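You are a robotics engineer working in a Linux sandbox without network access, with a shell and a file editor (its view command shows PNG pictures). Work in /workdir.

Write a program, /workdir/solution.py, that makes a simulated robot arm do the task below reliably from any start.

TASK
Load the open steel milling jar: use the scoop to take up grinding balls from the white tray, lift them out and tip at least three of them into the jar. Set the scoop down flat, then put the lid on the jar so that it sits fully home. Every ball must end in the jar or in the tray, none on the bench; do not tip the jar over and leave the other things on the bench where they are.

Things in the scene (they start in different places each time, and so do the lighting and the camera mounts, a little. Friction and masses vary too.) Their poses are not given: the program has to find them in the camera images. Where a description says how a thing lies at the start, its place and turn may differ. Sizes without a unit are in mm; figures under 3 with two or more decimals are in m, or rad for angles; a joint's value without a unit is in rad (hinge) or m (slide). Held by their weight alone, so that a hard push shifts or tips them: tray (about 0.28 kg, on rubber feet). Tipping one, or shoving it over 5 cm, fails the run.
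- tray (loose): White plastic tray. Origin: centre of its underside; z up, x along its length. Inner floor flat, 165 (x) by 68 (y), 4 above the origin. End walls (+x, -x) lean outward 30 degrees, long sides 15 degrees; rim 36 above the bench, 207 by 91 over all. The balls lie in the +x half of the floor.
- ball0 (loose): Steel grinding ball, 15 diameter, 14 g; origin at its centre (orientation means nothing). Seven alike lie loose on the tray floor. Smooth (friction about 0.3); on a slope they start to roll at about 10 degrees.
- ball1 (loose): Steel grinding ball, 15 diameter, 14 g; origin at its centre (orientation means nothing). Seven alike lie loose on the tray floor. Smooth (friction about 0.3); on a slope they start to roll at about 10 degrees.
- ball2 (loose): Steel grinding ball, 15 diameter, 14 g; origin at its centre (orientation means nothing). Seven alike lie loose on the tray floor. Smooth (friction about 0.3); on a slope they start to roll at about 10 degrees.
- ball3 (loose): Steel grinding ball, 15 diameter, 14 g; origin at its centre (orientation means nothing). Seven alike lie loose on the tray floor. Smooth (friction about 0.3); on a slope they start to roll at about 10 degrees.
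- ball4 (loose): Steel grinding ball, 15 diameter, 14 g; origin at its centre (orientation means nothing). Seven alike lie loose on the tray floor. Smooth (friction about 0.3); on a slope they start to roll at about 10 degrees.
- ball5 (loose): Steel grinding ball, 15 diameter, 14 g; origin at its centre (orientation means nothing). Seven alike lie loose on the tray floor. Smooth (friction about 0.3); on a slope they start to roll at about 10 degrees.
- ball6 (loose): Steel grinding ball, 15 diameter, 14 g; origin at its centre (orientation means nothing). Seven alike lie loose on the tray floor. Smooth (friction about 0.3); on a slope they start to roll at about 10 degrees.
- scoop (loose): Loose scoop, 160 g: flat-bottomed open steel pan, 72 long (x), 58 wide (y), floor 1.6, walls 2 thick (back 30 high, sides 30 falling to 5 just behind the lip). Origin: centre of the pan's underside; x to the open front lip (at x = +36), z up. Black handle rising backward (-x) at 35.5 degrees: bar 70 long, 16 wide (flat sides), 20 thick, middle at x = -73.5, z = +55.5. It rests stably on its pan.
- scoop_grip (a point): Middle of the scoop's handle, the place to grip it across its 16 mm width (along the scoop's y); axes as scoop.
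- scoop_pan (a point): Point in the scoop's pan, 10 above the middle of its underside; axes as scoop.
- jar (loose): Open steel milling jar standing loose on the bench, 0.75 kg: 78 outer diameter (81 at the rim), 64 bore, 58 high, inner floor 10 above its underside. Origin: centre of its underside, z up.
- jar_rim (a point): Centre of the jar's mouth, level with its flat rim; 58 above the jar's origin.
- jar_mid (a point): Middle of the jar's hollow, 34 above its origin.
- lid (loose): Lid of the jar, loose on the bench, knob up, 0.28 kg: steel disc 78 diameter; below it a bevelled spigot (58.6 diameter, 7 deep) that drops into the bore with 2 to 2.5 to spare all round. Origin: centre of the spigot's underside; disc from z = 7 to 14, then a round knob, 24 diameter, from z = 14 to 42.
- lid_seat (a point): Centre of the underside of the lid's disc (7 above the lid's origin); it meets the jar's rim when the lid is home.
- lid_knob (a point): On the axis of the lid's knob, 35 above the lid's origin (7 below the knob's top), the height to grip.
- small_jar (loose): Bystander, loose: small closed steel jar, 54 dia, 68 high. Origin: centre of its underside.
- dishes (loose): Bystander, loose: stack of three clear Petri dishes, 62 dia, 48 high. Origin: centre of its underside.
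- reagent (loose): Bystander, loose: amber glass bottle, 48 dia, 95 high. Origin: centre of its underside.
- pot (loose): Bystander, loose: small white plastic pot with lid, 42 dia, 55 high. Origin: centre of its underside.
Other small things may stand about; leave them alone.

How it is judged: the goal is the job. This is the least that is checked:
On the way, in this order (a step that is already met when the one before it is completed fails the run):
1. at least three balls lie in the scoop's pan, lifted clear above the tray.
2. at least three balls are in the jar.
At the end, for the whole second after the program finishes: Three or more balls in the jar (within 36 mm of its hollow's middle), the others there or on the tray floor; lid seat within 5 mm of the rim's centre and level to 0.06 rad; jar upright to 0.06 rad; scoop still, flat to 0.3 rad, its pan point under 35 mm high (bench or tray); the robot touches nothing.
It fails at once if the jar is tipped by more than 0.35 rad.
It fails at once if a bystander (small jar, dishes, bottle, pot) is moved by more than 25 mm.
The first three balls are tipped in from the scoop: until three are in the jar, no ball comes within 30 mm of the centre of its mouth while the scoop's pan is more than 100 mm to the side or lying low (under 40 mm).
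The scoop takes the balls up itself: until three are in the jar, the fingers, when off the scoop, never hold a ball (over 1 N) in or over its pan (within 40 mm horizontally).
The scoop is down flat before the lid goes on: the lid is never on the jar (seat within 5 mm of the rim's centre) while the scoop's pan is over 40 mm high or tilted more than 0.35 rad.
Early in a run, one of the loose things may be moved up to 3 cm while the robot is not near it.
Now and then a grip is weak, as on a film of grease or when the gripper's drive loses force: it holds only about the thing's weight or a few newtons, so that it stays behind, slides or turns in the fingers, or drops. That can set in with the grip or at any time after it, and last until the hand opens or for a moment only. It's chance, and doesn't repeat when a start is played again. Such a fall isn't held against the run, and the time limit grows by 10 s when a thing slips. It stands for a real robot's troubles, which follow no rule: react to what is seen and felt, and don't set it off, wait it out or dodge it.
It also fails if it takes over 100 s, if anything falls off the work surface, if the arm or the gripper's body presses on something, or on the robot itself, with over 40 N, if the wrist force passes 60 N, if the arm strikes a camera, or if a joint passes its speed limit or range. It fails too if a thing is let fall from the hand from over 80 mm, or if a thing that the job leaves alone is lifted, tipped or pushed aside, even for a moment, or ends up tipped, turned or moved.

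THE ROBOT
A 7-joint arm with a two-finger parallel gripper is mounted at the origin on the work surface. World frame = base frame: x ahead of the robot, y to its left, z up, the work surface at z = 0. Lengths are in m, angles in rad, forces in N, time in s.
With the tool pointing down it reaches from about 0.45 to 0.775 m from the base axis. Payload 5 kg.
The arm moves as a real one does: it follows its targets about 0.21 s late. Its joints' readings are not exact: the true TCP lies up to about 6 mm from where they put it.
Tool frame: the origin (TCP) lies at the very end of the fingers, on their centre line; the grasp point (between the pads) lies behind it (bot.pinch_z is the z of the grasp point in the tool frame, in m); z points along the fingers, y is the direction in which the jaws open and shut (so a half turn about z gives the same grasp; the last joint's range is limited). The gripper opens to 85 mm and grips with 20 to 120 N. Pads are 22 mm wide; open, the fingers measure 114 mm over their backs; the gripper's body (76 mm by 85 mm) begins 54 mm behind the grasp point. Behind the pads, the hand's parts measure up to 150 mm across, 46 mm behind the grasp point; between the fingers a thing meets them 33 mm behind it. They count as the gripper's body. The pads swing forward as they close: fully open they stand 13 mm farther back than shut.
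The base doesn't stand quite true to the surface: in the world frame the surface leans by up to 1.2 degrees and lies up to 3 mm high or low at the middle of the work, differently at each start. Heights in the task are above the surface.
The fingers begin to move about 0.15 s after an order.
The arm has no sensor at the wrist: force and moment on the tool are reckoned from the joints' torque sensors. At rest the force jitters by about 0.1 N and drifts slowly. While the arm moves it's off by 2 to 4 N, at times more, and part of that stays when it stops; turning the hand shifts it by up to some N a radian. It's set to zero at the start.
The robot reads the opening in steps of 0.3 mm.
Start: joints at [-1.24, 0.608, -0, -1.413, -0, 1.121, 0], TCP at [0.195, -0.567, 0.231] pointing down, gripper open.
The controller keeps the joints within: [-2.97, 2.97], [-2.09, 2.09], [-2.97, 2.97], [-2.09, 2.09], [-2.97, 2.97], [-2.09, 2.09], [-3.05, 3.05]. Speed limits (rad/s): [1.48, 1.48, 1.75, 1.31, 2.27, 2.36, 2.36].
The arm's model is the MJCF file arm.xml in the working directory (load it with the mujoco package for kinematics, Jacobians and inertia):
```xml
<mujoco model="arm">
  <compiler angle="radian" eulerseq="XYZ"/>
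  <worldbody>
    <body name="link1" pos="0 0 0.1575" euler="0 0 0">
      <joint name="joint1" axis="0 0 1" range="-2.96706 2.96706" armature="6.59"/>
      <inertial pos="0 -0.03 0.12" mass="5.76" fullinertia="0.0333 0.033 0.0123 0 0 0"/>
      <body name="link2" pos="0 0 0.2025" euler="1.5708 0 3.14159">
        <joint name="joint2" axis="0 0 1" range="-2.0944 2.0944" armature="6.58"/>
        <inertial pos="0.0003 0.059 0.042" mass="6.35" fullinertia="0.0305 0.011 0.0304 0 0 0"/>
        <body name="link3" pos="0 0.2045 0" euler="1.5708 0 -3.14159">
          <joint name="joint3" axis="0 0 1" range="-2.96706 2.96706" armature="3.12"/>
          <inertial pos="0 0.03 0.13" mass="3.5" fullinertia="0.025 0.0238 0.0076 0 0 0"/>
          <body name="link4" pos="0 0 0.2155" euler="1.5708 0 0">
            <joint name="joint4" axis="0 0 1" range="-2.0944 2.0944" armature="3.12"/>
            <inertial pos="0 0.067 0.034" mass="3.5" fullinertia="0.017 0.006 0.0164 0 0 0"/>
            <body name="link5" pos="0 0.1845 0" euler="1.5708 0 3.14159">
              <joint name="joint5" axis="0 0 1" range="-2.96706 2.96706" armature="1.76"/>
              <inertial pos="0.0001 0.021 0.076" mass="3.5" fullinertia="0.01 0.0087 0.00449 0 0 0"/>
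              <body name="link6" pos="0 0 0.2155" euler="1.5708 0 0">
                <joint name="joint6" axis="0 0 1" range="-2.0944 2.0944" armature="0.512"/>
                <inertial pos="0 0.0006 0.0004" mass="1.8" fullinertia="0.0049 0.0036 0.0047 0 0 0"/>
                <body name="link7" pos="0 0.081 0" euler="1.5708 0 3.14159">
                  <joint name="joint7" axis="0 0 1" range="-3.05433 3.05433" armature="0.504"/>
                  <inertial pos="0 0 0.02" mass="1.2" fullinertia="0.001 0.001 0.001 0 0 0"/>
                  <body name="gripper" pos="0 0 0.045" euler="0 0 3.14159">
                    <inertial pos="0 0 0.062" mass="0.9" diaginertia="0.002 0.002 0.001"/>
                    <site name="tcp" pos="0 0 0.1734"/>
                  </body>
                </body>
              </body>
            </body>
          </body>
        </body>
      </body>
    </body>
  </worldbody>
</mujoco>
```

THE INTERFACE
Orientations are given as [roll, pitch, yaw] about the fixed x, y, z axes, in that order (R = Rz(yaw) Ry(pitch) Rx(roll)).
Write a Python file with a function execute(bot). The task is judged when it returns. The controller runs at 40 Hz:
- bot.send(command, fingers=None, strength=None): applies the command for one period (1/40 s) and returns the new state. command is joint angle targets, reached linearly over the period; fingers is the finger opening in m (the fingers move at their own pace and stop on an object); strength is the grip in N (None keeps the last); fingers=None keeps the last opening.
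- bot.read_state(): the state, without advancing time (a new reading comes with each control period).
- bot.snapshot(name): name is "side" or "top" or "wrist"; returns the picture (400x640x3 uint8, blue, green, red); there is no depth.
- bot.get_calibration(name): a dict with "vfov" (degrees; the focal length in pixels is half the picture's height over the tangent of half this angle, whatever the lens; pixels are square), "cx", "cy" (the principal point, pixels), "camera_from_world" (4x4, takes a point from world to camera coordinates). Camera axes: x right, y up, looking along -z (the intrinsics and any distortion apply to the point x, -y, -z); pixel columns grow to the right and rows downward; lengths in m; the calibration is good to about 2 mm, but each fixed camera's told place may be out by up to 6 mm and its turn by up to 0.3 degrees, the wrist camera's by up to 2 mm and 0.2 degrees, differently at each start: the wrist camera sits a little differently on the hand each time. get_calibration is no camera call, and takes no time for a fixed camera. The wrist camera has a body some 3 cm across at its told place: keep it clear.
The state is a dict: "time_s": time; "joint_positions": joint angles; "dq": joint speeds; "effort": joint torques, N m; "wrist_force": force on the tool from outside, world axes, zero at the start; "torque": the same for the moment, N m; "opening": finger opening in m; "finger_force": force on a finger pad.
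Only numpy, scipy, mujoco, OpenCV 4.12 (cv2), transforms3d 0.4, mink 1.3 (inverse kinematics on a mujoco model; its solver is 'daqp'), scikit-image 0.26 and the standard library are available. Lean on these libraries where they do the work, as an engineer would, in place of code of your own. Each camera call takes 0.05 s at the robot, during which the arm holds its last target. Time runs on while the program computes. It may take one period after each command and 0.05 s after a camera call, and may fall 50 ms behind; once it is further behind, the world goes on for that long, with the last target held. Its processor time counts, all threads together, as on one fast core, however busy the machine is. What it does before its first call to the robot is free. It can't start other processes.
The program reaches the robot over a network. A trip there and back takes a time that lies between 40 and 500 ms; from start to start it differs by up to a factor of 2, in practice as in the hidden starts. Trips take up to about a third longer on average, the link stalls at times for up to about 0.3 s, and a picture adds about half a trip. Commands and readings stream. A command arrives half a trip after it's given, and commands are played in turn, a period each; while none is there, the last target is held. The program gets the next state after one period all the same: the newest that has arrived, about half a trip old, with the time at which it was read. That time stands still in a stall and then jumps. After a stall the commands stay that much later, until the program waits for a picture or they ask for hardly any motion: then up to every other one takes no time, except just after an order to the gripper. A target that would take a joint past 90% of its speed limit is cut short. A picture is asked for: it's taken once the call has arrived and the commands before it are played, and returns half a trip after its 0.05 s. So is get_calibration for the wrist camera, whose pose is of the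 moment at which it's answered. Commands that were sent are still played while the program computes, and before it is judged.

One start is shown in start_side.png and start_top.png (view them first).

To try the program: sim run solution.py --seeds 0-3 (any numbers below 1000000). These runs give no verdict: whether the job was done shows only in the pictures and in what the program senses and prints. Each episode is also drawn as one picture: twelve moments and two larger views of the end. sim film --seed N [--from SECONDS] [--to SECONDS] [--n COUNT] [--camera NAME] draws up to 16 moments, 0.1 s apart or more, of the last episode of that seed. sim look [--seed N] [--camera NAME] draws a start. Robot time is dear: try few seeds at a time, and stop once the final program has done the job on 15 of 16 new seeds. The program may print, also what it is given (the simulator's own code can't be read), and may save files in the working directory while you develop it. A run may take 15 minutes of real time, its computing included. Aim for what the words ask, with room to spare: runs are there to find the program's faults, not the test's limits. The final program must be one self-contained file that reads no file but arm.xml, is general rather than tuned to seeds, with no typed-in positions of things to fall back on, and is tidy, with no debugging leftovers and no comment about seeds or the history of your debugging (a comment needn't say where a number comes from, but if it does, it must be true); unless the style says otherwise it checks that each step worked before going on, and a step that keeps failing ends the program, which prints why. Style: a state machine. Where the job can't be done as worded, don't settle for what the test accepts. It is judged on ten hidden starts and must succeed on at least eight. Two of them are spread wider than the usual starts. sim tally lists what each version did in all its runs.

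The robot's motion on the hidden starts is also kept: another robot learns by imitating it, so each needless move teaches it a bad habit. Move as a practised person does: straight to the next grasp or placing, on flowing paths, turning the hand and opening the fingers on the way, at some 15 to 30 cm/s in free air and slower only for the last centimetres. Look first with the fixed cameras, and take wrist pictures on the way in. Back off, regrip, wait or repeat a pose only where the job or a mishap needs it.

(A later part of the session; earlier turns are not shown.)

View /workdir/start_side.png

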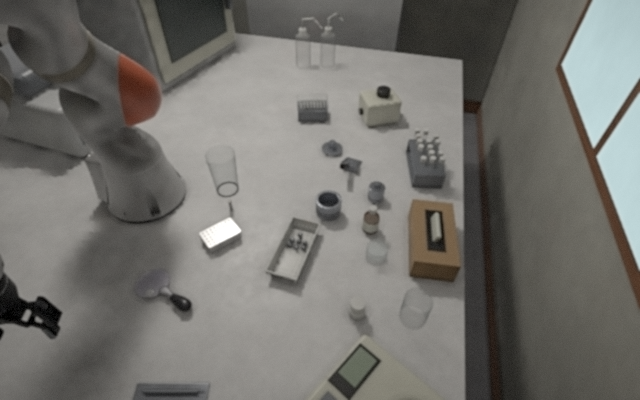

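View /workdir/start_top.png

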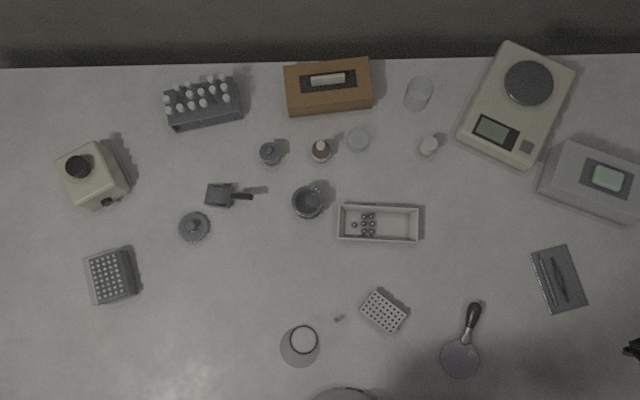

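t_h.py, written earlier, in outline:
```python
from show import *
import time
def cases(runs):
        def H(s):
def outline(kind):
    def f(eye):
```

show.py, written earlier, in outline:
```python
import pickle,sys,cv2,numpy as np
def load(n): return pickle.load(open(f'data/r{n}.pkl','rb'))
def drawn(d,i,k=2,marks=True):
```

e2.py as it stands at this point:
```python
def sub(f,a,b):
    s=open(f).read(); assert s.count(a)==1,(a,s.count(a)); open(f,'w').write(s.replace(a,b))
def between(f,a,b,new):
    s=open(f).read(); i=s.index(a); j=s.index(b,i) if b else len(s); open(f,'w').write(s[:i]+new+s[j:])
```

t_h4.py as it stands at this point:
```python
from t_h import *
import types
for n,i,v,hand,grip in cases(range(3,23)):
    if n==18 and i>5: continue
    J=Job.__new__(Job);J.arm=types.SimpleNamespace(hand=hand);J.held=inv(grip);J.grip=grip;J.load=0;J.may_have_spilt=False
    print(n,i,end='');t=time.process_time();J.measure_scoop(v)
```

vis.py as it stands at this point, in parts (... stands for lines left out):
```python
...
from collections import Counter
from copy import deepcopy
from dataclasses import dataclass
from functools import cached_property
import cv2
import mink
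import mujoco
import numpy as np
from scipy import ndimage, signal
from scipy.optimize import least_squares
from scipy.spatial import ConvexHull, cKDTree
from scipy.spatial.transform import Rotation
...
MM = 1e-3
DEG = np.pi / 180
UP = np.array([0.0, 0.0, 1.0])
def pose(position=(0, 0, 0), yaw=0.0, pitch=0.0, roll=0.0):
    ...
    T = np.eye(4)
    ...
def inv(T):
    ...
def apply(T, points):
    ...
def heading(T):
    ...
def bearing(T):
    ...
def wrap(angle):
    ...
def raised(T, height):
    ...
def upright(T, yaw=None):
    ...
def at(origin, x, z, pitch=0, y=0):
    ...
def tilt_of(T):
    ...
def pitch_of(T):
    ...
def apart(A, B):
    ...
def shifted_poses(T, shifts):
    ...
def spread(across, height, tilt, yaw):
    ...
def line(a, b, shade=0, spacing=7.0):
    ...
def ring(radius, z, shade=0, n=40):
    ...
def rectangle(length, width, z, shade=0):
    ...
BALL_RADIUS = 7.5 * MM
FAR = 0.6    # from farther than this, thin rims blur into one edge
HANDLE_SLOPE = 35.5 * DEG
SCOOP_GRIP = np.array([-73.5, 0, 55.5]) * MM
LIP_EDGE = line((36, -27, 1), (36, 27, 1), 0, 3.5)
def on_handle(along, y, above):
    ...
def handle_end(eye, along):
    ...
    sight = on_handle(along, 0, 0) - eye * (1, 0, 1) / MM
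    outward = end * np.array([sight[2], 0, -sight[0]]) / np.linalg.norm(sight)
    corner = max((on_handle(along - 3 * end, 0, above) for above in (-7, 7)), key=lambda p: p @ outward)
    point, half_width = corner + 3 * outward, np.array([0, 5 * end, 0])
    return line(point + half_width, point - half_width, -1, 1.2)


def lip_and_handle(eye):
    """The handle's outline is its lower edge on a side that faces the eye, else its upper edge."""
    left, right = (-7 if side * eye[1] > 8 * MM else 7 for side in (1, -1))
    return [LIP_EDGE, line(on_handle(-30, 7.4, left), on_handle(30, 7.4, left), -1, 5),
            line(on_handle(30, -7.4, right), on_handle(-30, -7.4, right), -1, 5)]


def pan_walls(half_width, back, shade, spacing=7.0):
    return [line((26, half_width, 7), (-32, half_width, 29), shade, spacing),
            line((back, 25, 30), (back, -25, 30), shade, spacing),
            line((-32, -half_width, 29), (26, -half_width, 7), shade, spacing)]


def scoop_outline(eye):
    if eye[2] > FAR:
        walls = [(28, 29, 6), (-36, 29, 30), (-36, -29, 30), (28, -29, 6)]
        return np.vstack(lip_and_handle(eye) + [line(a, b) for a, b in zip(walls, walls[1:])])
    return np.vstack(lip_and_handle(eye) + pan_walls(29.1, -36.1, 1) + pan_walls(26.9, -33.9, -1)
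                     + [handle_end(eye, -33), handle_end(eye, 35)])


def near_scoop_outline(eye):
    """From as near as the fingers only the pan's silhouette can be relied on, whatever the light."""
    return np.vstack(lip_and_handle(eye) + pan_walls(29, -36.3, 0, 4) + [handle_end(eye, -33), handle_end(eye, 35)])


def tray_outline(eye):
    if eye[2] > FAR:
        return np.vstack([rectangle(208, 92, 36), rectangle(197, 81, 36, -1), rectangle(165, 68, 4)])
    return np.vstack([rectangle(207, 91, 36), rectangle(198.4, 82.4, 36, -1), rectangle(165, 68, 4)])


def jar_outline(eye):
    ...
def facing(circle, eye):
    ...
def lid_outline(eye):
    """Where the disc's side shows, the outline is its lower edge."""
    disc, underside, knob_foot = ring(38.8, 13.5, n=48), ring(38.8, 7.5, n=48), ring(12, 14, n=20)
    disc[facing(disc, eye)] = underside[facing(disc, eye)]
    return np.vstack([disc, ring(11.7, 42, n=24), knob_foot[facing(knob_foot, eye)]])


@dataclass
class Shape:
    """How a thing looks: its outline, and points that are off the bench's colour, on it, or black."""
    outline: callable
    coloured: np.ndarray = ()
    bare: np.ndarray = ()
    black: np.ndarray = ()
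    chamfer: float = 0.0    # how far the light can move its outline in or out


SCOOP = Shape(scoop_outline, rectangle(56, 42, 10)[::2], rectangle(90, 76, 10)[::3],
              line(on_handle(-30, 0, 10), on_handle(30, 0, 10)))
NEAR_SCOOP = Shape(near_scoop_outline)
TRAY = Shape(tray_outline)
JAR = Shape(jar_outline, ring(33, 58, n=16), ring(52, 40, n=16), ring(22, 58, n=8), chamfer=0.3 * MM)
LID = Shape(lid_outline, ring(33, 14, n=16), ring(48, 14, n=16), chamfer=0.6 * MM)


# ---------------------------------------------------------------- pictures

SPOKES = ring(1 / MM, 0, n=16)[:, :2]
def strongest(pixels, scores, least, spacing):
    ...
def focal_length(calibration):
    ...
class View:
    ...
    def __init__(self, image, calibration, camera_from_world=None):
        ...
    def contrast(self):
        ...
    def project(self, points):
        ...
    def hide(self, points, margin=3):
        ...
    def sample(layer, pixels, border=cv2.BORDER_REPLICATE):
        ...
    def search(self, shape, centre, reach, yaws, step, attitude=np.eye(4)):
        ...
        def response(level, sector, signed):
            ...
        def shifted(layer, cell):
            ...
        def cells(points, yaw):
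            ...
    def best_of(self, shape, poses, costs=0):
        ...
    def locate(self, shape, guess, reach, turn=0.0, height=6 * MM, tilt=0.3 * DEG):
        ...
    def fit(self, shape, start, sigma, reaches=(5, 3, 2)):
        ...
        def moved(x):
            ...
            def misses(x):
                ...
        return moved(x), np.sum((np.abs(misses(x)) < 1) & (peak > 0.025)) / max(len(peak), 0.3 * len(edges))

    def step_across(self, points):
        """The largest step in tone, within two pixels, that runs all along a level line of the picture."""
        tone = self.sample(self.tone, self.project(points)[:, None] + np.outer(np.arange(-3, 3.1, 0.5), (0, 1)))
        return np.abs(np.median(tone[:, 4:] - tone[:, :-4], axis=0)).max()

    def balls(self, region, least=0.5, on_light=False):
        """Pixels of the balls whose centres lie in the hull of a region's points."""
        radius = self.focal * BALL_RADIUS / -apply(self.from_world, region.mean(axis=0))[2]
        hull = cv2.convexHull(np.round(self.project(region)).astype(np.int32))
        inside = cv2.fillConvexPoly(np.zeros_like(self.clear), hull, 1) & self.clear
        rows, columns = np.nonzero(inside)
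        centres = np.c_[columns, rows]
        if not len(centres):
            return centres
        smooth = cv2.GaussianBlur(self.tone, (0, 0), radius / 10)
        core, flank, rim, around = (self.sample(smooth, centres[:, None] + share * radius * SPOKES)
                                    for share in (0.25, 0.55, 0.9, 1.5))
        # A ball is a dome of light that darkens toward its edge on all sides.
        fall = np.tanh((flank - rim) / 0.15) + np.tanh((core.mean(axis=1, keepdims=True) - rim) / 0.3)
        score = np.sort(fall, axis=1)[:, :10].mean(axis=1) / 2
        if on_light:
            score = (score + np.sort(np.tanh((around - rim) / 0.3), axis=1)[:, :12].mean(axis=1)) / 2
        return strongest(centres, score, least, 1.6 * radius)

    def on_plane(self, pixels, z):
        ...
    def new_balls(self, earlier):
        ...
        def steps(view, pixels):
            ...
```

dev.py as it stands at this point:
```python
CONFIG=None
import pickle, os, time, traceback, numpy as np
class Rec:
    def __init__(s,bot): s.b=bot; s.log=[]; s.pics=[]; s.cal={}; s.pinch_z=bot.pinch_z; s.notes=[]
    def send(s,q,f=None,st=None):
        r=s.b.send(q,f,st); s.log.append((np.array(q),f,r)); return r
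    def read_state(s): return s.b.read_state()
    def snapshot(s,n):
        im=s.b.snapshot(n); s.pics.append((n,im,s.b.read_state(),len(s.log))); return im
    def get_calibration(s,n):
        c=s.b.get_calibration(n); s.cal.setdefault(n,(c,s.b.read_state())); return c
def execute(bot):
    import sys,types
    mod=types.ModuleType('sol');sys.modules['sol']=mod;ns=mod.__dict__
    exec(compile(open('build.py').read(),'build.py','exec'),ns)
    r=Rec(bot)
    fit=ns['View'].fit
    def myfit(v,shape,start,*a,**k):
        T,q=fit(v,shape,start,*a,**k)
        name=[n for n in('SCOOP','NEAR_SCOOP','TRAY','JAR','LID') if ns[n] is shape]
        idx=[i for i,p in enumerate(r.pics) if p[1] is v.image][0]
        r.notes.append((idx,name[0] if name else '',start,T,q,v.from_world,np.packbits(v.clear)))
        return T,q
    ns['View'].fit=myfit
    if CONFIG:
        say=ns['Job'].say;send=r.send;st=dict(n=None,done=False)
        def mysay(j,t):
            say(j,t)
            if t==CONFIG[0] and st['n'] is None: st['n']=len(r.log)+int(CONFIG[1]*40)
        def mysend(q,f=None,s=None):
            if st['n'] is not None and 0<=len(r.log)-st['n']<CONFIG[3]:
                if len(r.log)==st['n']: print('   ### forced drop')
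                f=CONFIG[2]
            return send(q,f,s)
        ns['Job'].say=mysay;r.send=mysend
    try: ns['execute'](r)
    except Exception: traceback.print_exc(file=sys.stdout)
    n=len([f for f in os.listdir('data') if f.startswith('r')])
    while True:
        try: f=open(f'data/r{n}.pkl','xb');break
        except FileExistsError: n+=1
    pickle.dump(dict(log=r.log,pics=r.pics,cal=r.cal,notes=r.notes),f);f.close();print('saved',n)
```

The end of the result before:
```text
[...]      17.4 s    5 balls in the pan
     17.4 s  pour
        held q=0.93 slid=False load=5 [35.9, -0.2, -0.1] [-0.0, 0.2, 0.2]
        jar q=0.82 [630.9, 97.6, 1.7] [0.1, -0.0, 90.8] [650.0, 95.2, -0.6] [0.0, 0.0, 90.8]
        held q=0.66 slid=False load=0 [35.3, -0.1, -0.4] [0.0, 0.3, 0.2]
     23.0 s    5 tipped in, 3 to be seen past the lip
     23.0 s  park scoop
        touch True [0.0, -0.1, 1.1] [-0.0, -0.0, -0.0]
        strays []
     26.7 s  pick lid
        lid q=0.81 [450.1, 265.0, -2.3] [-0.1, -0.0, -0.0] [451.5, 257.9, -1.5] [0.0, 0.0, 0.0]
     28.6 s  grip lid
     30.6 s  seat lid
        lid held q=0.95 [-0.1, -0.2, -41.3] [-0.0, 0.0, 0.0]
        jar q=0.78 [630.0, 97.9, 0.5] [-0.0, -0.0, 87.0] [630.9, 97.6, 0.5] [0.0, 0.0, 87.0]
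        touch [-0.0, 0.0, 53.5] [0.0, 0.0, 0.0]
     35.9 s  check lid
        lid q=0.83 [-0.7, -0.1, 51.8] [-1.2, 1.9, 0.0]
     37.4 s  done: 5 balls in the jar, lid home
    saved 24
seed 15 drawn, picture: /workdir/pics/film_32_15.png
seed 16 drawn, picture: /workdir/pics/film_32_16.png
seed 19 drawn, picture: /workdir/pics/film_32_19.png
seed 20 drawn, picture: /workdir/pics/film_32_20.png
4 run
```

```bash
cd /workdir && cat > t_z.py <<'EOF'
from t_h import *
truth={3:None,8:5.6,9:-3.3,14:-3.3,15:6.3,16:-2.7,17:-5.9,18:None,19:0,20:4.6,21:6.3,22:3.3,23:4.7,24:-2.7,25:3.7,26:0.5}
for n in range(3,27):
    d=load(n);x=[x for x in d['notes'] if x[0]==1 and x[1]=='SCOOP'][0];top=max((x for x in d['notes'] if x[0]==0 and x[1]=='SCOOP'),key=lambda y:-apart(y[3],x[3]))[3]
    v=View(d['pics'][1][1],d['cal']['wrist'][0],x[5]);v.clear=np.unpackbits(x[6]).reshape(400,640)
    out=[]
    for S in (SCOOP,NEAR_SCOOP):
        T,q=v.locate(S,top,.045,20*DEG);out.append(f"q{q:.2f} z{T[2,3]*1e3:5.1f} xy {T[0,3]*1e3:.1f} {T[1,3]*1e3:.1f} yaw{heading(T)/DEG:.1f}")
    print(n,truth.get(n),*out,sep=' | ')
for n in (23,24,25,26):
    d=load(n);F=np.array([np.r_[l[2]['time_s'],l[2]['wrist_force']] for l in d['log']]);m=np.linalg.norm(F[:,1:],axis=1);print(n,sorted({(round(f[0]),) for f in F[m>14]}),F[m.argmax()].round(1))
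EOF
python t_z.py; python - <<'EOF'
from show import *
a,b,c=load(23),load(26),load(25)
ims=[drawn(a,4,3,False)[100:800,700:1300],drawn(b,7,3)[0:700,700:1300],drawn(b,8,3)[0:700,700:1300],drawn(c,1,3)[200:900,700:1300],drawn(c,len(c['pics'])-2,3)[300:1000,700:1300],drawn(c,len(c['pics'])-1,3)[100:800,700:1300]]
cv2.imwrite('m.png',sheet(ims,3))
EOF
```

View /workdir/m.png

```text
3 | None | q0.93 z  3.3 xy 618.4 317.5 yaw103.3 | q0.88 z  3.3 xy 618.2 317.5 yaw103.5
4 | None | q0.84 z -2.4 xy 438.2 330.3 yaw75.8 | q0.74 z -1.1 xy 435.3 331.1 yaw77.7
5 | None | q0.73 z  2.9 xy 613.1 299.3 yaw74.1 | q0.78 z  2.0 xy 614.0 299.0 yaw73.4
6 | None | q0.81 z  1.3 xy 457.2 323.3 yaw96.9 | q0.92 z  1.5 xy 459.2 323.5 yaw95.4
7 | None | q0.80 z  4.4 xy 592.3 310.8 yaw85.5 | q0.88 z  4.6 xy 593.5 310.8 yaw84.5
8 | 5.6 | q0.72 z  5.7 xy 476.6 320.1 yaw80.8 | q0.87 z  6.2 xy 474.2 320.5 yaw82.6
9 | -3.3 | q0.89 z -3.1 xy 598.9 336.5 yaw94.8 | q0.85 z -4.6 xy 600.0 336.9 yaw94.0
10 | None | q0.81 z  1.7 xy 621.7 305.1 yaw82.8 | q0.92 z  0.9 xy 622.6 305.1 yaw82.1
11 | None | q0.75 z -1.0 xy 616.5 297.5 yaw82.5 | q0.85 z -1.2 xy 618.3 297.3 yaw81.0
12 | None | q0.88 z -3.1 xy 598.9 336.4 yaw94.8 | q0.88 z -4.3 xy 600.2 336.8 yaw93.9
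13 | None | q0.70 z -1.1 xy 616.5 297.5 yaw82.6 | q0.87 z -1.2 xy 618.3 297.3 yaw81.1
14 | -3.3 | q0.86 z -3.2 xy 598.8 336.5 yaw94.8 | q0.88 z -4.5 xy 600.0 336.9 yaw93.9
15 | 6.3 | q0.75 z  5.6 xy 476.5 320.1 yaw80.9 | q0.84 z  6.1 xy 474.3 320.5 yaw82.5
16 | -2.7 | q0.78 z -3.0 xy 463.4 296.6 yaw98.2 | q0.91 z -2.5 xy 460.9 296.2 yaw100.0
17 | -5.9 | q0.75 z -1.6 xy 467.8 307.0 yaw96.6 | q0.89 z -2.0 xy 468.9 307.2 yaw95.7
18 | None | q0.89 z  2.9 xy 620.3 304.2 yaw92.7 | q0.90 z  2.7 xy 620.5 304.3 yaw92.5
19 | 0 | q0.68 z  0.0 xy 477.1 353.3 yaw99.2 | q0.90 z -0.1 xy 477.9 353.6 yaw98.7
20 | 4.6 | q0.84 z  5.4 xy 608.4 318.9 yaw103.7 | q0.92 z  4.7 xy 609.6 319.2 yaw102.8
21 | 6.3 | q0.78 z  7.7 xy 613.3 288.7 yaw107.5 | q0.75 z -7.0 xy 614.5 290.1 yaw106.9
22 | 3.3 | q0.74 z  1.4 xy 587.7 263.8 yaw95.0 | q0.85 z  0.8 xy 585.6 265.4 yaw96.5
23 | 4.7 | q0.66 z  3.9 xy 603.0 316.4 yaw75.4 | q0.87 z  4.3 xy 601.5 317.2 yaw76.7
24 | -2.7 | q0.77 z -2.0 xy 603.4 307.8 yaw87.1 | q0.98 z -2.0 xy 605.1 307.7 yaw85.9
25 | 3.7 | q0.80 z  8.3 xy 587.0 263.9 yaw95.6 | q0.87 z  1.1 xy 585.6 265.4 yaw96.5
26 | 0.5 | q0.66 z  0.2 xy 476.5 353.2 yaw99.7 | q0.90 z -0.2 xy 477.9 353.6 yaw98.7
23 [] [29.8 -3.2 -2.1 10.9]
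24 [(14,), (24,), (31,)] [ 30.6  -3.8 -11.2  14.7]
25 [(13,), (30,)] [30.  -8.5 -6.4 13.7]
26 [(34,)] [33.6 -0.4  2.1 20.1]
```

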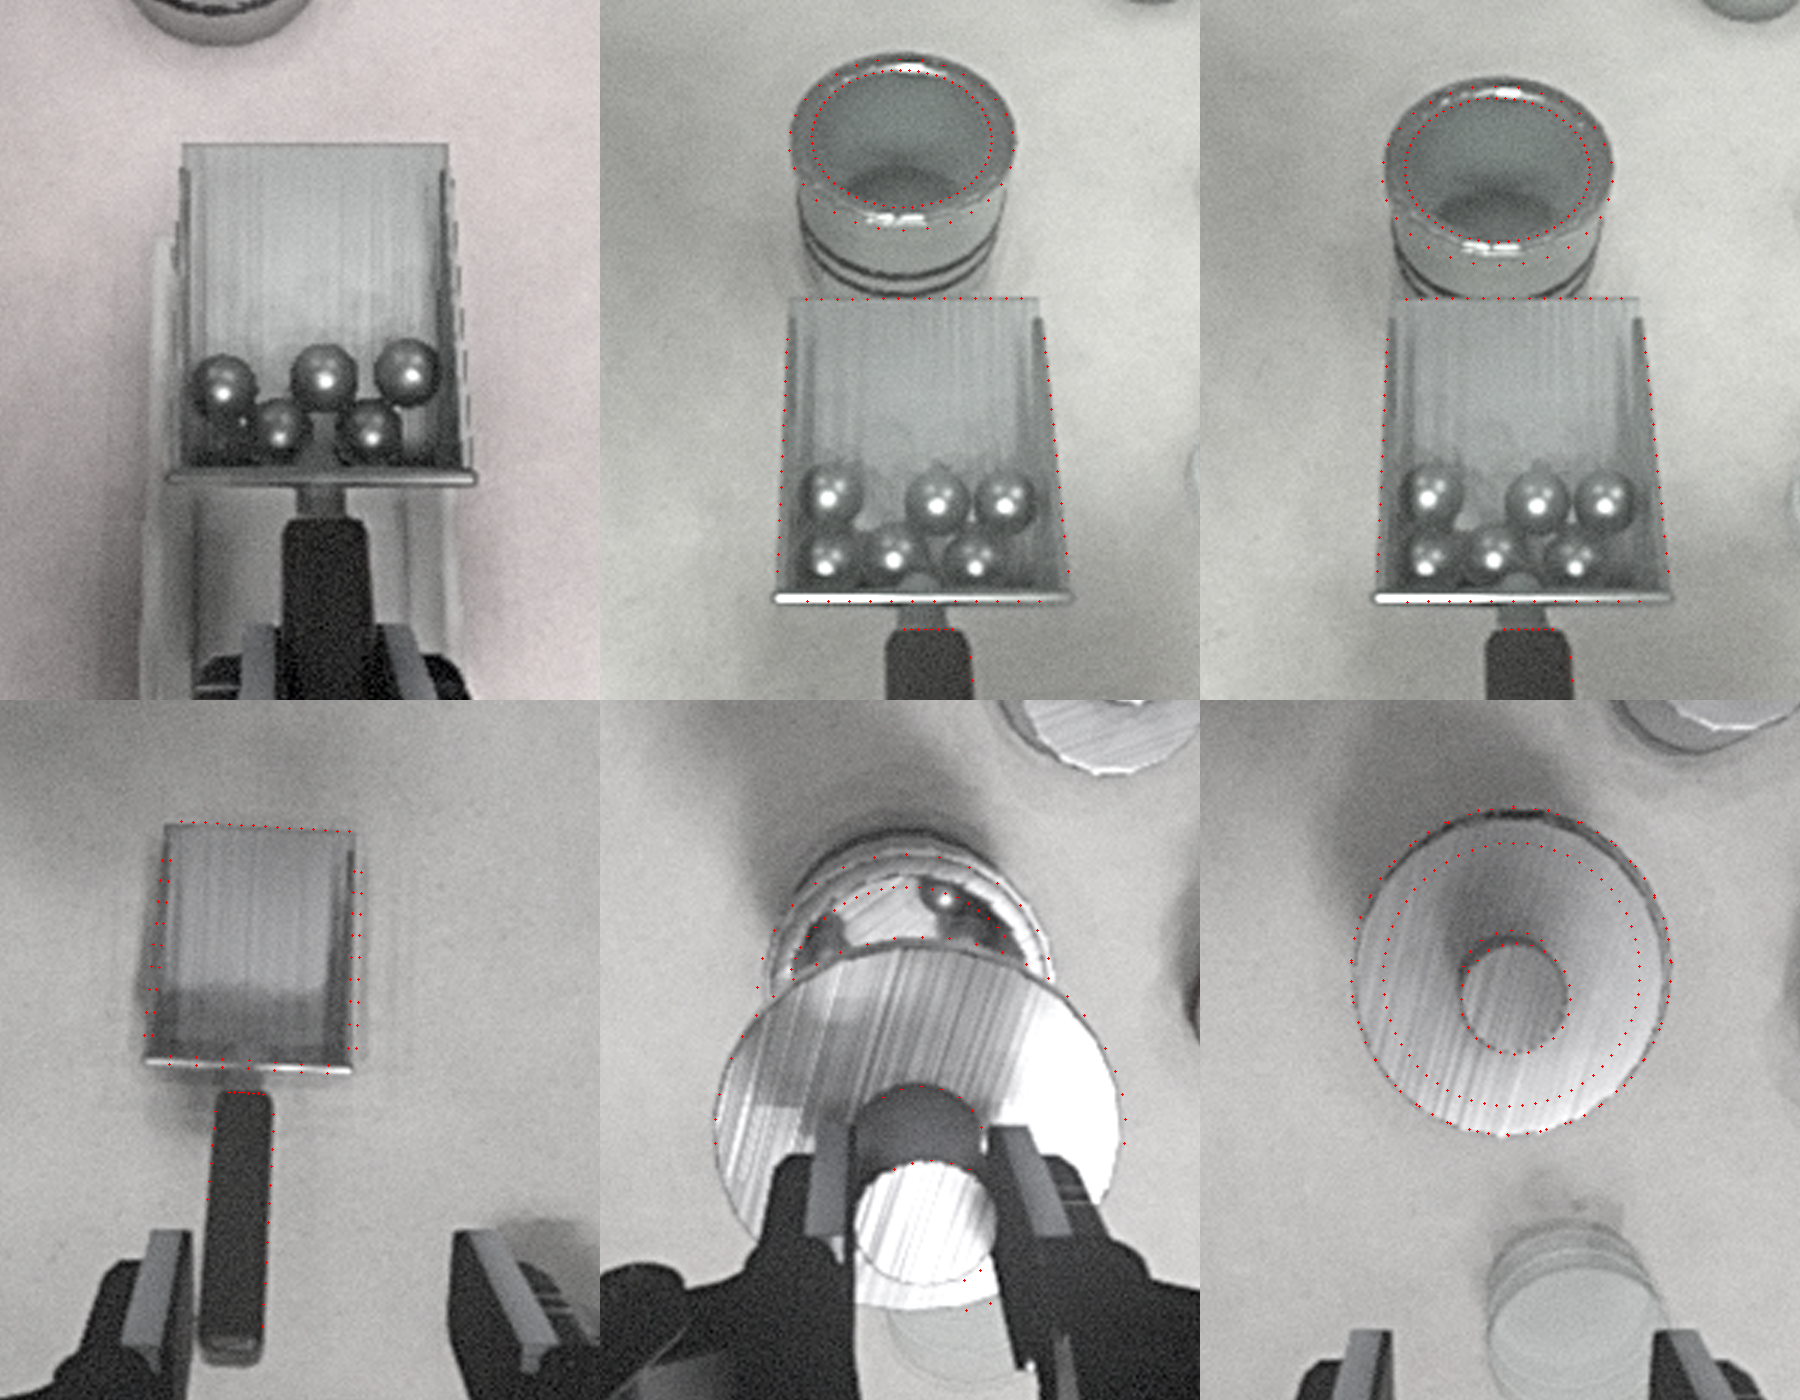

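```bash
cd /workdir && cat > t_z2.py <<'EOF'
from t_h import *
def mk(walls,dense):
    def f(eye):
        e=lip_and_handle(eye)+[handle_end(eye,-33),handle_end(eye,35)]
        for w in walls: e+=pan_walls(*w)
        if dense: e+=[line((35.9,-26,1),(35.9,26,1),0,4),line((-36.3,26,30),(-36.3,-26,30),0,4)]
        return np.vstack(e)
    return Shape(f,SCOOP.coloured,SCOOP.bare,SCOOP.black)
W=dict(lit=SCOOP,e7=mk([(29,-36.3,0,7)],0),e7d=mk([(29,-36.3,0,7)],1),mix=mk([(29,-36.3,0,7),(26.9,-33.9,-1,12)],0),mixd=mk([(29,-36.3,0,7),(26.9,-33.9,-1,12)],1))
for n in range(3,27):
  d=load(n);done=set()
  for x in d['notes']:
    i=x[0];p=d['pics'][i]
    if x[1]!='SCOOP' or p[0]!='wrist' or i in done or p[2]['opening']<.04: continue
    done.add(i)
    v=View(p[1],d['cal']['wrist'][0],x[5]);v.clear=np.unpackbits(x[6]).reshape(400,640)
    if v.eye[2]<.24 or x[4]<.55: continue
    out=[]
    for k,S in W.items():
        T,q=v.locate(S,pose((*x[3][:2,3]+.005,0),heading(x[3])+.03),.045,20*DEG);out.append(f"{k} q{q:.2f} z{T[2,3]*1e3:5.1f}")
    print(f"{n:2d} {i:2d}",*out,sep=' | ')
EOF
python t_z2.py > z2.txt & cat > t_c.py <<'EOF'
from show import *
import __main__
for n in range(3,27):
  d=load(n);done={};out=[]
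  for x in d['notes']:
    p=d['pics'][x[0]]
    if 'SCOOP' in x[1] and p[0]=='wrist' and .012<p[2]['opening']<.019: done[x[0]]=x
  for i,x in done.items():
    v=View(d['pics'][i][1],d['cal']['wrist'][0],x[5]);v.clear=np.unpackbits(x[6]).reshape(400,640)
    out.append(''.join(str(len(v.balls(apply(x[3],PAN_LOAD),t))) for t in (.25,.3,.35,.4,.45,.5,.6)))
  print(n,*out)
EOF
python t_c.py; wait; cat z2.txt
```

```text
3 0000000 0000000 5555555 5555555 5555555 0000000
4 0000000 0000000 5555555 5555555 1110000
5 0000000 0000000 4444444 4444444 1000000
6 0000000 0000000 5555555 5555555 0000000
7 0000000 0000000 0000000 0000000 0000000 0000000 5555555 5555555 0000000
8 0000000 0000000 5555555 5555555 0000000
9 0000000 0000000 5555555 5555555 0000000
10 0000000 0000000 5555555 5555555 0000000
11 0000000 0000000 6555555 6555555 0000000
12 0000000 5555555 2222222 2222222 3333333 3333333 0000000
13 0000000 7666665 7777666 7777777 7777777 0000000
14 0000000 6666666 1111111 1111111 3333333 3333333 0000000
15 0000000 0000000 0000000 0000000 5555555 5555555 0000000
16 0000000 5555555 5555555 0000000
17 0000000 6666666 6666666 7666666 0000000
18 0000000 0000000 0000000 0000000 0000000 5555555 5555555
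19 3000000 5555554 5555555 0000000
20 0000000 5555555 5555555 0000000
21 0000000 0000000 6655555 5555555 0000000
22 1000000 6555555 6555555 0000000 0000000 0000000 1111111 1111111 1111111 1111110 2111100 2211110 1111111
23 0000000 5555431 5555554 0000000
24 0000000 6555555 5555555 0000000
25 0000000 6665555 6665555 0000000
26 0000000 0000000 7776662 6666666 6666666 0000000
 3  1 | lit q0.92 z  3.3 | e7 q0.82 z  3.0 | e7d q0.94 z  3.8 | mix q0.94 z  3.4 | mixd q0.96 z  3.7
 4  1 | lit q0.83 z -2.8 | e7 q0.76 z -1.5 | e7d q0.79 z -1.2 | mix q0.64 z -2.0 | mixd q0.70 z -1.5
 5  1 | lit q0.77 z  3.1 | e7 q0.76 z  2.7 | e7d q0.89 z  4.2 | mix q0.81 z  3.1 | mixd q0.88 z  4.2
 6  1 | lit q0.78 z  1.3 | e7 q0.97 z  1.0 | e7d q0.99 z  1.2 | mix q0.88 z  0.9 | mixd q0.90 z  1.3
 7  1 | lit q0.79 z  4.4 | e7 q0.91 z  4.4 | e7d q0.93 z  4.8 | mix q0.82 z  4.4 | mixd q0.87 z  4.6
 7  8 | lit q0.87 z  4.3 | e7 q0.95 z  4.2 | e7d q0.96 z  4.4 | mix q0.84 z  4.0 | mixd q0.89 z  4.3
 8  1 | lit q0.72 z  5.8 | e7 q0.89 z  6.5 | e7d q0.92 z  6.7 | mix q0.79 z  6.1 | mixd q0.82 z  6.7
 9  1 | lit q0.89 z -3.1 | e7 q0.91 z -4.1 | e7d q0.93 z -4.0 | mix q0.87 z -3.9 | mixd q0.90 z -3.8
10  1 | lit q0.79 z  1.7 | e7 q0.94 z  1.2 | e7d q0.92 z  1.5 | mix q0.83 z  1.1 | mixd q0.88 z  1.5
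11  1 | lit q0.77 z -1.0 | e7 q0.85 z -1.2 | e7d q0.89 z -0.9 | mix q0.79 z -1.2 | mixd q0.83 z -1.1
12  1 | lit q0.87 z -3.1 | e7 q0.93 z -3.9 | e7d q0.93 z -4.0 | mix q0.87 z -3.7 | mixd q0.91 z -3.7
12  6 | lit q0.98 z -1.7 | e7 q0.94 z -3.6 | e7d q0.93 z -3.6 | mix q0.88 z -2.9 | mixd q0.90 z -3.0
12 13 | lit q0.97 z  2.0 | e7 q0.97 z  2.5 | e7d q0.97 z  2.6 | mix q0.98 z  2.4 | mixd q0.98 z  2.5
13  1 | lit q0.71 z -1.1 | e7 q0.89 z -1.2 | e7d q0.89 z -0.9 | mix q0.81 z -1.2 | mixd q0.83 z -1.0
13  5 | lit q0.89 z  6.9 | e7 q0.96 z  7.2 | e7d q0.88 z  7.3 | mix q0.92 z  7.2 | mixd q0.90 z  7.4
13  7 | lit q0.96 z  5.5 | e7 q0.88 z  8.0 | e7d q0.94 z  7.3 | mix q0.86 z  7.8 | mixd q0.88 z  7.1
14  1 | lit q0.87 z -3.1 | e7 q0.94 z -4.0 | e7d q0.95 z -4.1 | mix q0.88 z -3.6 | mixd q0.89 z -3.6
14  6 | lit q1.00 z -3.2 | e7 q0.94 z -4.2 | e7d q0.93 z -4.1 | mix q0.91 z -3.8 | mixd q0.93 z -3.8
14 16 | lit q0.99 z  1.3 | e7 q1.00 z  1.5 | e7d q1.00 z  1.6 | mix q0.99 z  1.4 | mixd q1.00 z  1.6
15  1 | lit q0.70 z  5.7 | e7 q0.86 z  6.4 | e7d q0.91 z  6.7 | mix q0.74 z  6.0 | mixd q0.82 z  6.8
15  4 | lit q0.96 z -1.8 | e7 q0.82 z -4.8 | e7d q0.91 z-10.2 | mix q0.88 z -3.2 | mixd q0.83 z -9.4
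15  5 | lit q0.83 z -1.1 | e7 q0.82 z -1.6 | e7d q0.83 z -0.6 | mix q0.84 z -1.0 | mixd q0.86 z -0.6
15 10 | lit q0.73 z  5.6 | e7 q0.91 z  6.1 | e7d q0.93 z  6.6 | mix q0.77 z  5.9 | mixd q0.83 z  6.5
16  1 | lit q0.81 z -2.9 | e7 q0.95 z -2.9 | e7d q0.96 z -2.7 | mix q0.86 z -3.0 | mixd q0.88 z -2.7
16  8 | lit q0.69 z -3.3 | e7 q0.82 z -3.4 | e7d q0.87 z -4.6 | mix q0.76 z -3.2 | mixd q0.68 z -3.8
17  1 | lit q0.71 z -1.7 | e7 q0.91 z -1.7 | e7d q0.90 z -1.6 | mix q0.88 z -1.6 | mixd q0.86 z -1.5
18  1 | lit q0.90 z  2.9 | e7 q0.93 z  2.8 | e7d q0.93 z  3.0 | mix q0.94 z  2.8 | mixd q0.93 z  2.9
18  7 | lit q0.87 z  2.1 | e7 q0.88 z  1.7 | e7d q0.92 z  2.1 | mix q0.91 z  2.0 | mixd q0.93 z  2.2
18  9 | lit q0.99 z  1.7 | e7 q0.99 z  1.9 | e7d q0.99 z  1.9 | mix q0.99 z  1.8 | mixd q0.99 z  1.9
18 14 | lit q0.87 z -2.1 | e7 q0.80 z -4.7 | e7d q0.85 z -0.6 | mix q0.82 z -3.2 | mixd q0.88 z -0.8
19  1 | lit q0.68 z  0.3 | e7 q0.91 z -0.2 | e7d q0.92 z  0.1 | mix q0.88 z -0.2 | mixd q0.91 z  0.0
20  1 | lit q0.86 z  5.5 | e7 q0.94 z  4.9 | e7d q0.95 z  5.1 | mix q0.88 z  4.9 | mixd q0.91 z  5.1
21  1 | lit q0.79 z  7.6 | e7 q0.88 z  7.5 | e7d q0.85 z  7.8 | mix q0.85 z  7.6 | mixd q0.82 z  7.9
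21  4 | lit q1.00 z  4.6 | e7 q0.66 z  4.8 | e7d q0.76 z  4.6 | mix q0.59 z  3.8 | mixd q0.65 z  3.9
22  1 | lit q0.80 z  7.1 | e7 q0.88 z  6.0 | e7d q0.84 z  6.4 | mix q0.82 z  6.5 | mixd q0.85 z  7.4
22  8 | lit q0.71 z  0.9 | e7 q0.80 z  2.7 | e7d q0.82 z -0.5 | mix q0.73 z  2.6 | mixd q0.76 z -3.6
23  1 | lit q0.65 z  2.7 | e7 q0.89 z  4.4 | e7d q0.85 z  3.6 | mix q0.78 z  4.3 | mixd q0.72 z  4.9
24  1 | lit q0.79 z -2.0 | e7 q0.99 z -2.1 | e7d q0.99 z -2.0 | mix q0.91 z -1.9 | mixd q0.93 z -1.9
25  1 | lit q0.79 z  8.4 | e7 q0.91 z  5.6 | e7d q0.84 z  6.2 | mix q0.80 z  6.3 | mixd q0.85 z  7.0
26  1 | lit q0.67 z  0.0 | e7 q0.94 z -0.0 | e7d q0.94 z  0.0 | mix q0.87 z -0.2 | mixd q0.91 z  0.0
26  4 | lit q0.70 z  1.8 | e7 q0.96 z -2.3 | e7d q0.93 z -2.1 | mix q0.87 z  1.4 | mixd q0.86 z  0.4
```

```bash
cd /workdir && cp build.py build_old.py && python - <<'EOF'
from e2 import *
between('vis.py','def lip_and_handle(eye):','def tray_outline','''def scoop_outline(eye):
    """The handle's outline is its lower edge on a side that faces the eye, else its upper edge."""
    left, right = (-7 if side * eye[1] > 8 * MM else 7 for side in (1, -1))
    edges = [LIP_EDGE, line(on_handle(-30, 7.4, left), on_handle(30, 7.4, left), -1, 5),
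             line(on_handle(30, -7.4, right), on_handle(-30, -7.4, right), -1, 5)]
    if eye[2] > FAR:
        walls = [(28, 29, 6), (-36, 29, 30), (-36, -29, 30), (28, -29, 6)]
        return np.vstack(edges + [line(a, b) for a, b in zip(walls, walls[1:])])
    return np.vstack(edges + [line((26, 29, 7), (-32, 29, 29)), line((-32, -29, 29), (26, -29, 7)),
                              line((-36.3, 25, 30), (-36.3, -25, 30), 0, 5), handle_end(eye, -33), handle_end(eye, 35)])


''')
sub('vis.py','NEAR_SCOOP = Shape(near_scoop_outline)\n','')
sub('vis.py','least=0.5,','least=0.42,')
s=open('job.py').read().replace('NEAR_SCOOP','SCOOP');open('job.py','w').write(s)
EOF
cat vis.py arm.py job.py > build.py; echo "NEAR_SCOOP=SCOOP" >> show.py; sed -i 's/^def load/NEAR_SCOOP=SCOOP\ndef load/' show.py; sed -i "s/'NEAR_SCOOP',//" dev.py; sed -i "s/x\[1\]!='SCOOP' or p\[0\]/'SCOOP' not in x[1] or p[0]/" t_h.py; sed -i 's/range(3,23)/range(3,27)/' t_h4.py
python t_h4.py | tr -d '[],' | awk '{ if ($5=="slid=True" || $9>1.5 || $9<-1.5 || $4<"q=0.55") print; else n++ } END {print n, "unmoved"}'; python - <<'EOF'
from show import *
for n,i in ((12,6),(13,5),(14,6),(15,4),(16,8),(18,9),(18,14),(21,4),(22,8),(26,4)):
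    d=load(n);X=[x for x in d['notes'] if x[0]==i and x[1]=='SCOOP'];x=X[0]
    v=View(d['pics'][i][1],d['cal']['wrist'][0],x[5]);v.clear=np.unpackbits(x[6]).reshape(400,640)
    place=pose(x[3][:3,3]*(1,1,0)+(.01,.02,0),1.5);out=[]
    for p in (0,-43,-15,15):
        T,q=v.locate(SCOOP,resting(place,p*DEG),.06,np.pi,6*MM,(4 if p else 1)*DEG);out.append(f"q{q:.2f} z{T[2,3]*1e3:.0f} p{pitch_of(T)/DEG:.0f} d{apart(T,x[3])*1e3:.0f}")
    absent=[v.locate(SCOOP,resting(at(upright(x[3]),0,0,0,y),p*DEG),.04,np.pi)[1] for y in(-120,120) for p in (0,-43)]
    print(n,i,*out,np.round(absent,2),sep=' | ')
EOF
```

```text
7 4    held q=0.70 slid=True load=0 27.8 0.0 -13.0 0.1 7.0 0.2
7 5    held q=0.76 slid=True load=0 27.8 -0.1 -13.0 0.0 7.0 0.1
7 6    held q=0.94 slid=True load=0 27.6 -0.3 -19.0 0.1 6.7 0.2
13 4    held q=0.74 slid=True load=4 45.9 -0.1 11.1 -0.0 -5.0 -0.2
15 6    held q=0.93 slid=True load=0 32.2 1.1 -36.4 0.2 9.0 0.5
15 7    held q=0.92 slid=True load=0 32.3 1.1 -36.4 0.2 9.0 0.5
15 8    held q=0.88 slid=True load=0 33.0 0.7 -37.5 0.1 7.7 0.5
18 3    held q=0.89 slid=True load=0 29.6 -0.9 -20.4 -0.0 3.9 -0.2
18 4    held q=0.93 slid=True load=0 29.6 -0.8 -20.4 -0.0 3.9 -0.0
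18 5    held q=0.81 slid=True load=0 28.4 0.4 -14.3 -0.0 5.8 -0.0
19 4    held q=0.62 slid=False load=5 42.0 0.0 12.5 -0.0 -6.3 0.1
19 5    held q=0.86 slid=True load=5 40.9 -0.1 11.1 0.0 -5.5 -0.1
19 6    held q=0.93 slid=False load=0 40.5 -0.0 9.7 0.0 -4.9 -0.0
22 11    held q=0.51 slid=False load=1 36.5 0.7 -0.0 0.0 -0.0 0.4
22 15    held q=0.51 slid=False load=1 36.6 0.6 0.1 0.0 -0.1 0.3
22 16    held q=0.42 slid=False load=1 36.6 0.1 0.1 0.0 -0.1 0.1
25 3    held q=0.49 slid=False load=0 36.1 0.8 -0.2 -0.0 0.1 0.3
25 4    held q=0.40 slid=False load=5 36.2 0.4 -0.2 0.0 0.1 1.0
25 5    held q=0.51 slid=False load=5 35.6 -0.5 -0.3 0.0 0.2 0.1
25 6    held q=0.44 slid=False load=0 36.4 0.8 -0.0 0.0 0.0 0.2
26 5    held q=0.77 slid=True load=0 28.0 -0.1 -15.0 -0.0 6.2 -0.1
26 6    held q=0.91 slid=True load=6 28.6 -0.1 -13.8 -0.0 5.5 -0.0
26 7    held q=0.85 slid=True load=6 33.1 -0.0 -9.9 0.0 -0.0 0.1
26 8    held q=0.94 slid=True load=6 27.7 -0.0 -13.1 -0.0 6.9 -0.1
26 9    held q=0.89 slid=True load=0 28.2 -0.2 -17.7 0.0 6.1 0.0
108 unmoved
12 | 6 | q0.94 z-3 p1 d1 | q0.41 z16 p-41 d10 | q0.70 z8 p-13 d7 | q0.81 z3 p10 d1 | [0.29 0.24 0.3  0.43]
13 | 5 | q0.96 z7 p-1 d0 | q0.71 z23 p-44 d8 | q0.66 z18 p-15 d6 | q0.56 z4 p15 d7 | [0.39 0.41 0.3  0.45]
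14 | 6 | q0.95 z-4 p0 d1 | q0.41 z25 p-42 d11 | q0.82 z-4 p-12 d2 | q0.77 z4 p10 d3 | [0.24 0.3  0.37 0.22]
15 | 4 | q0.86 z-5 p-0 d1 | q0.73 z22 p-41 d18 | q0.87 z-5 p-15 d5 | q0.85 z-8 p11 d2 | [0.38 0.31 0.43 0.42]
16 | 8 | q0.80 z-3 p0 d1 | q0.71 z25 p-43 d9 | q0.82 z-4 p-12 d5 | q0.61 z12 p15 d1 | [0.32 0.3  0.22 0.22]
18 | 9 | q0.83 z2 p0 d2 | q0.63 z25 p-42 d8 | q0.61 z5 p-14 d3 | q0.64 z10 p15 d2 | [0.23 0.27 0.39 0.4 ]
18 | 14 | q0.74 z-8 p-0 d2 | q0.67 z26 p-42 d5 | q0.89 z5 p-17 d5 | q0.78 z15 p13 d7 | [0.07 0.42 0.33 0.36]
21 | 4 | q0.86 z5 p1 d2 | q0.59 z29 p-42 d8 | q0.70 z-4 p-13 d6 | q0.57 z3 p17 d8 | [0.14 0.28 0.29 0.34]
22 | 8 | q0.82 z-4 p-0 d1 | q0.53 z24 p-41 d10 | q0.73 z5 p-13 d2 | q0.65 z8 p15 d2 | [0.24 0.27 0.25 0.34]
26 | 4 | q0.96 z-3 p-1 d1 | q0.61 z30 p-43 d8 | q0.85 z4 p-12 d1 | q0.69 z6 p15 d4 | [0.43 0.31 0.31 0.28]
```

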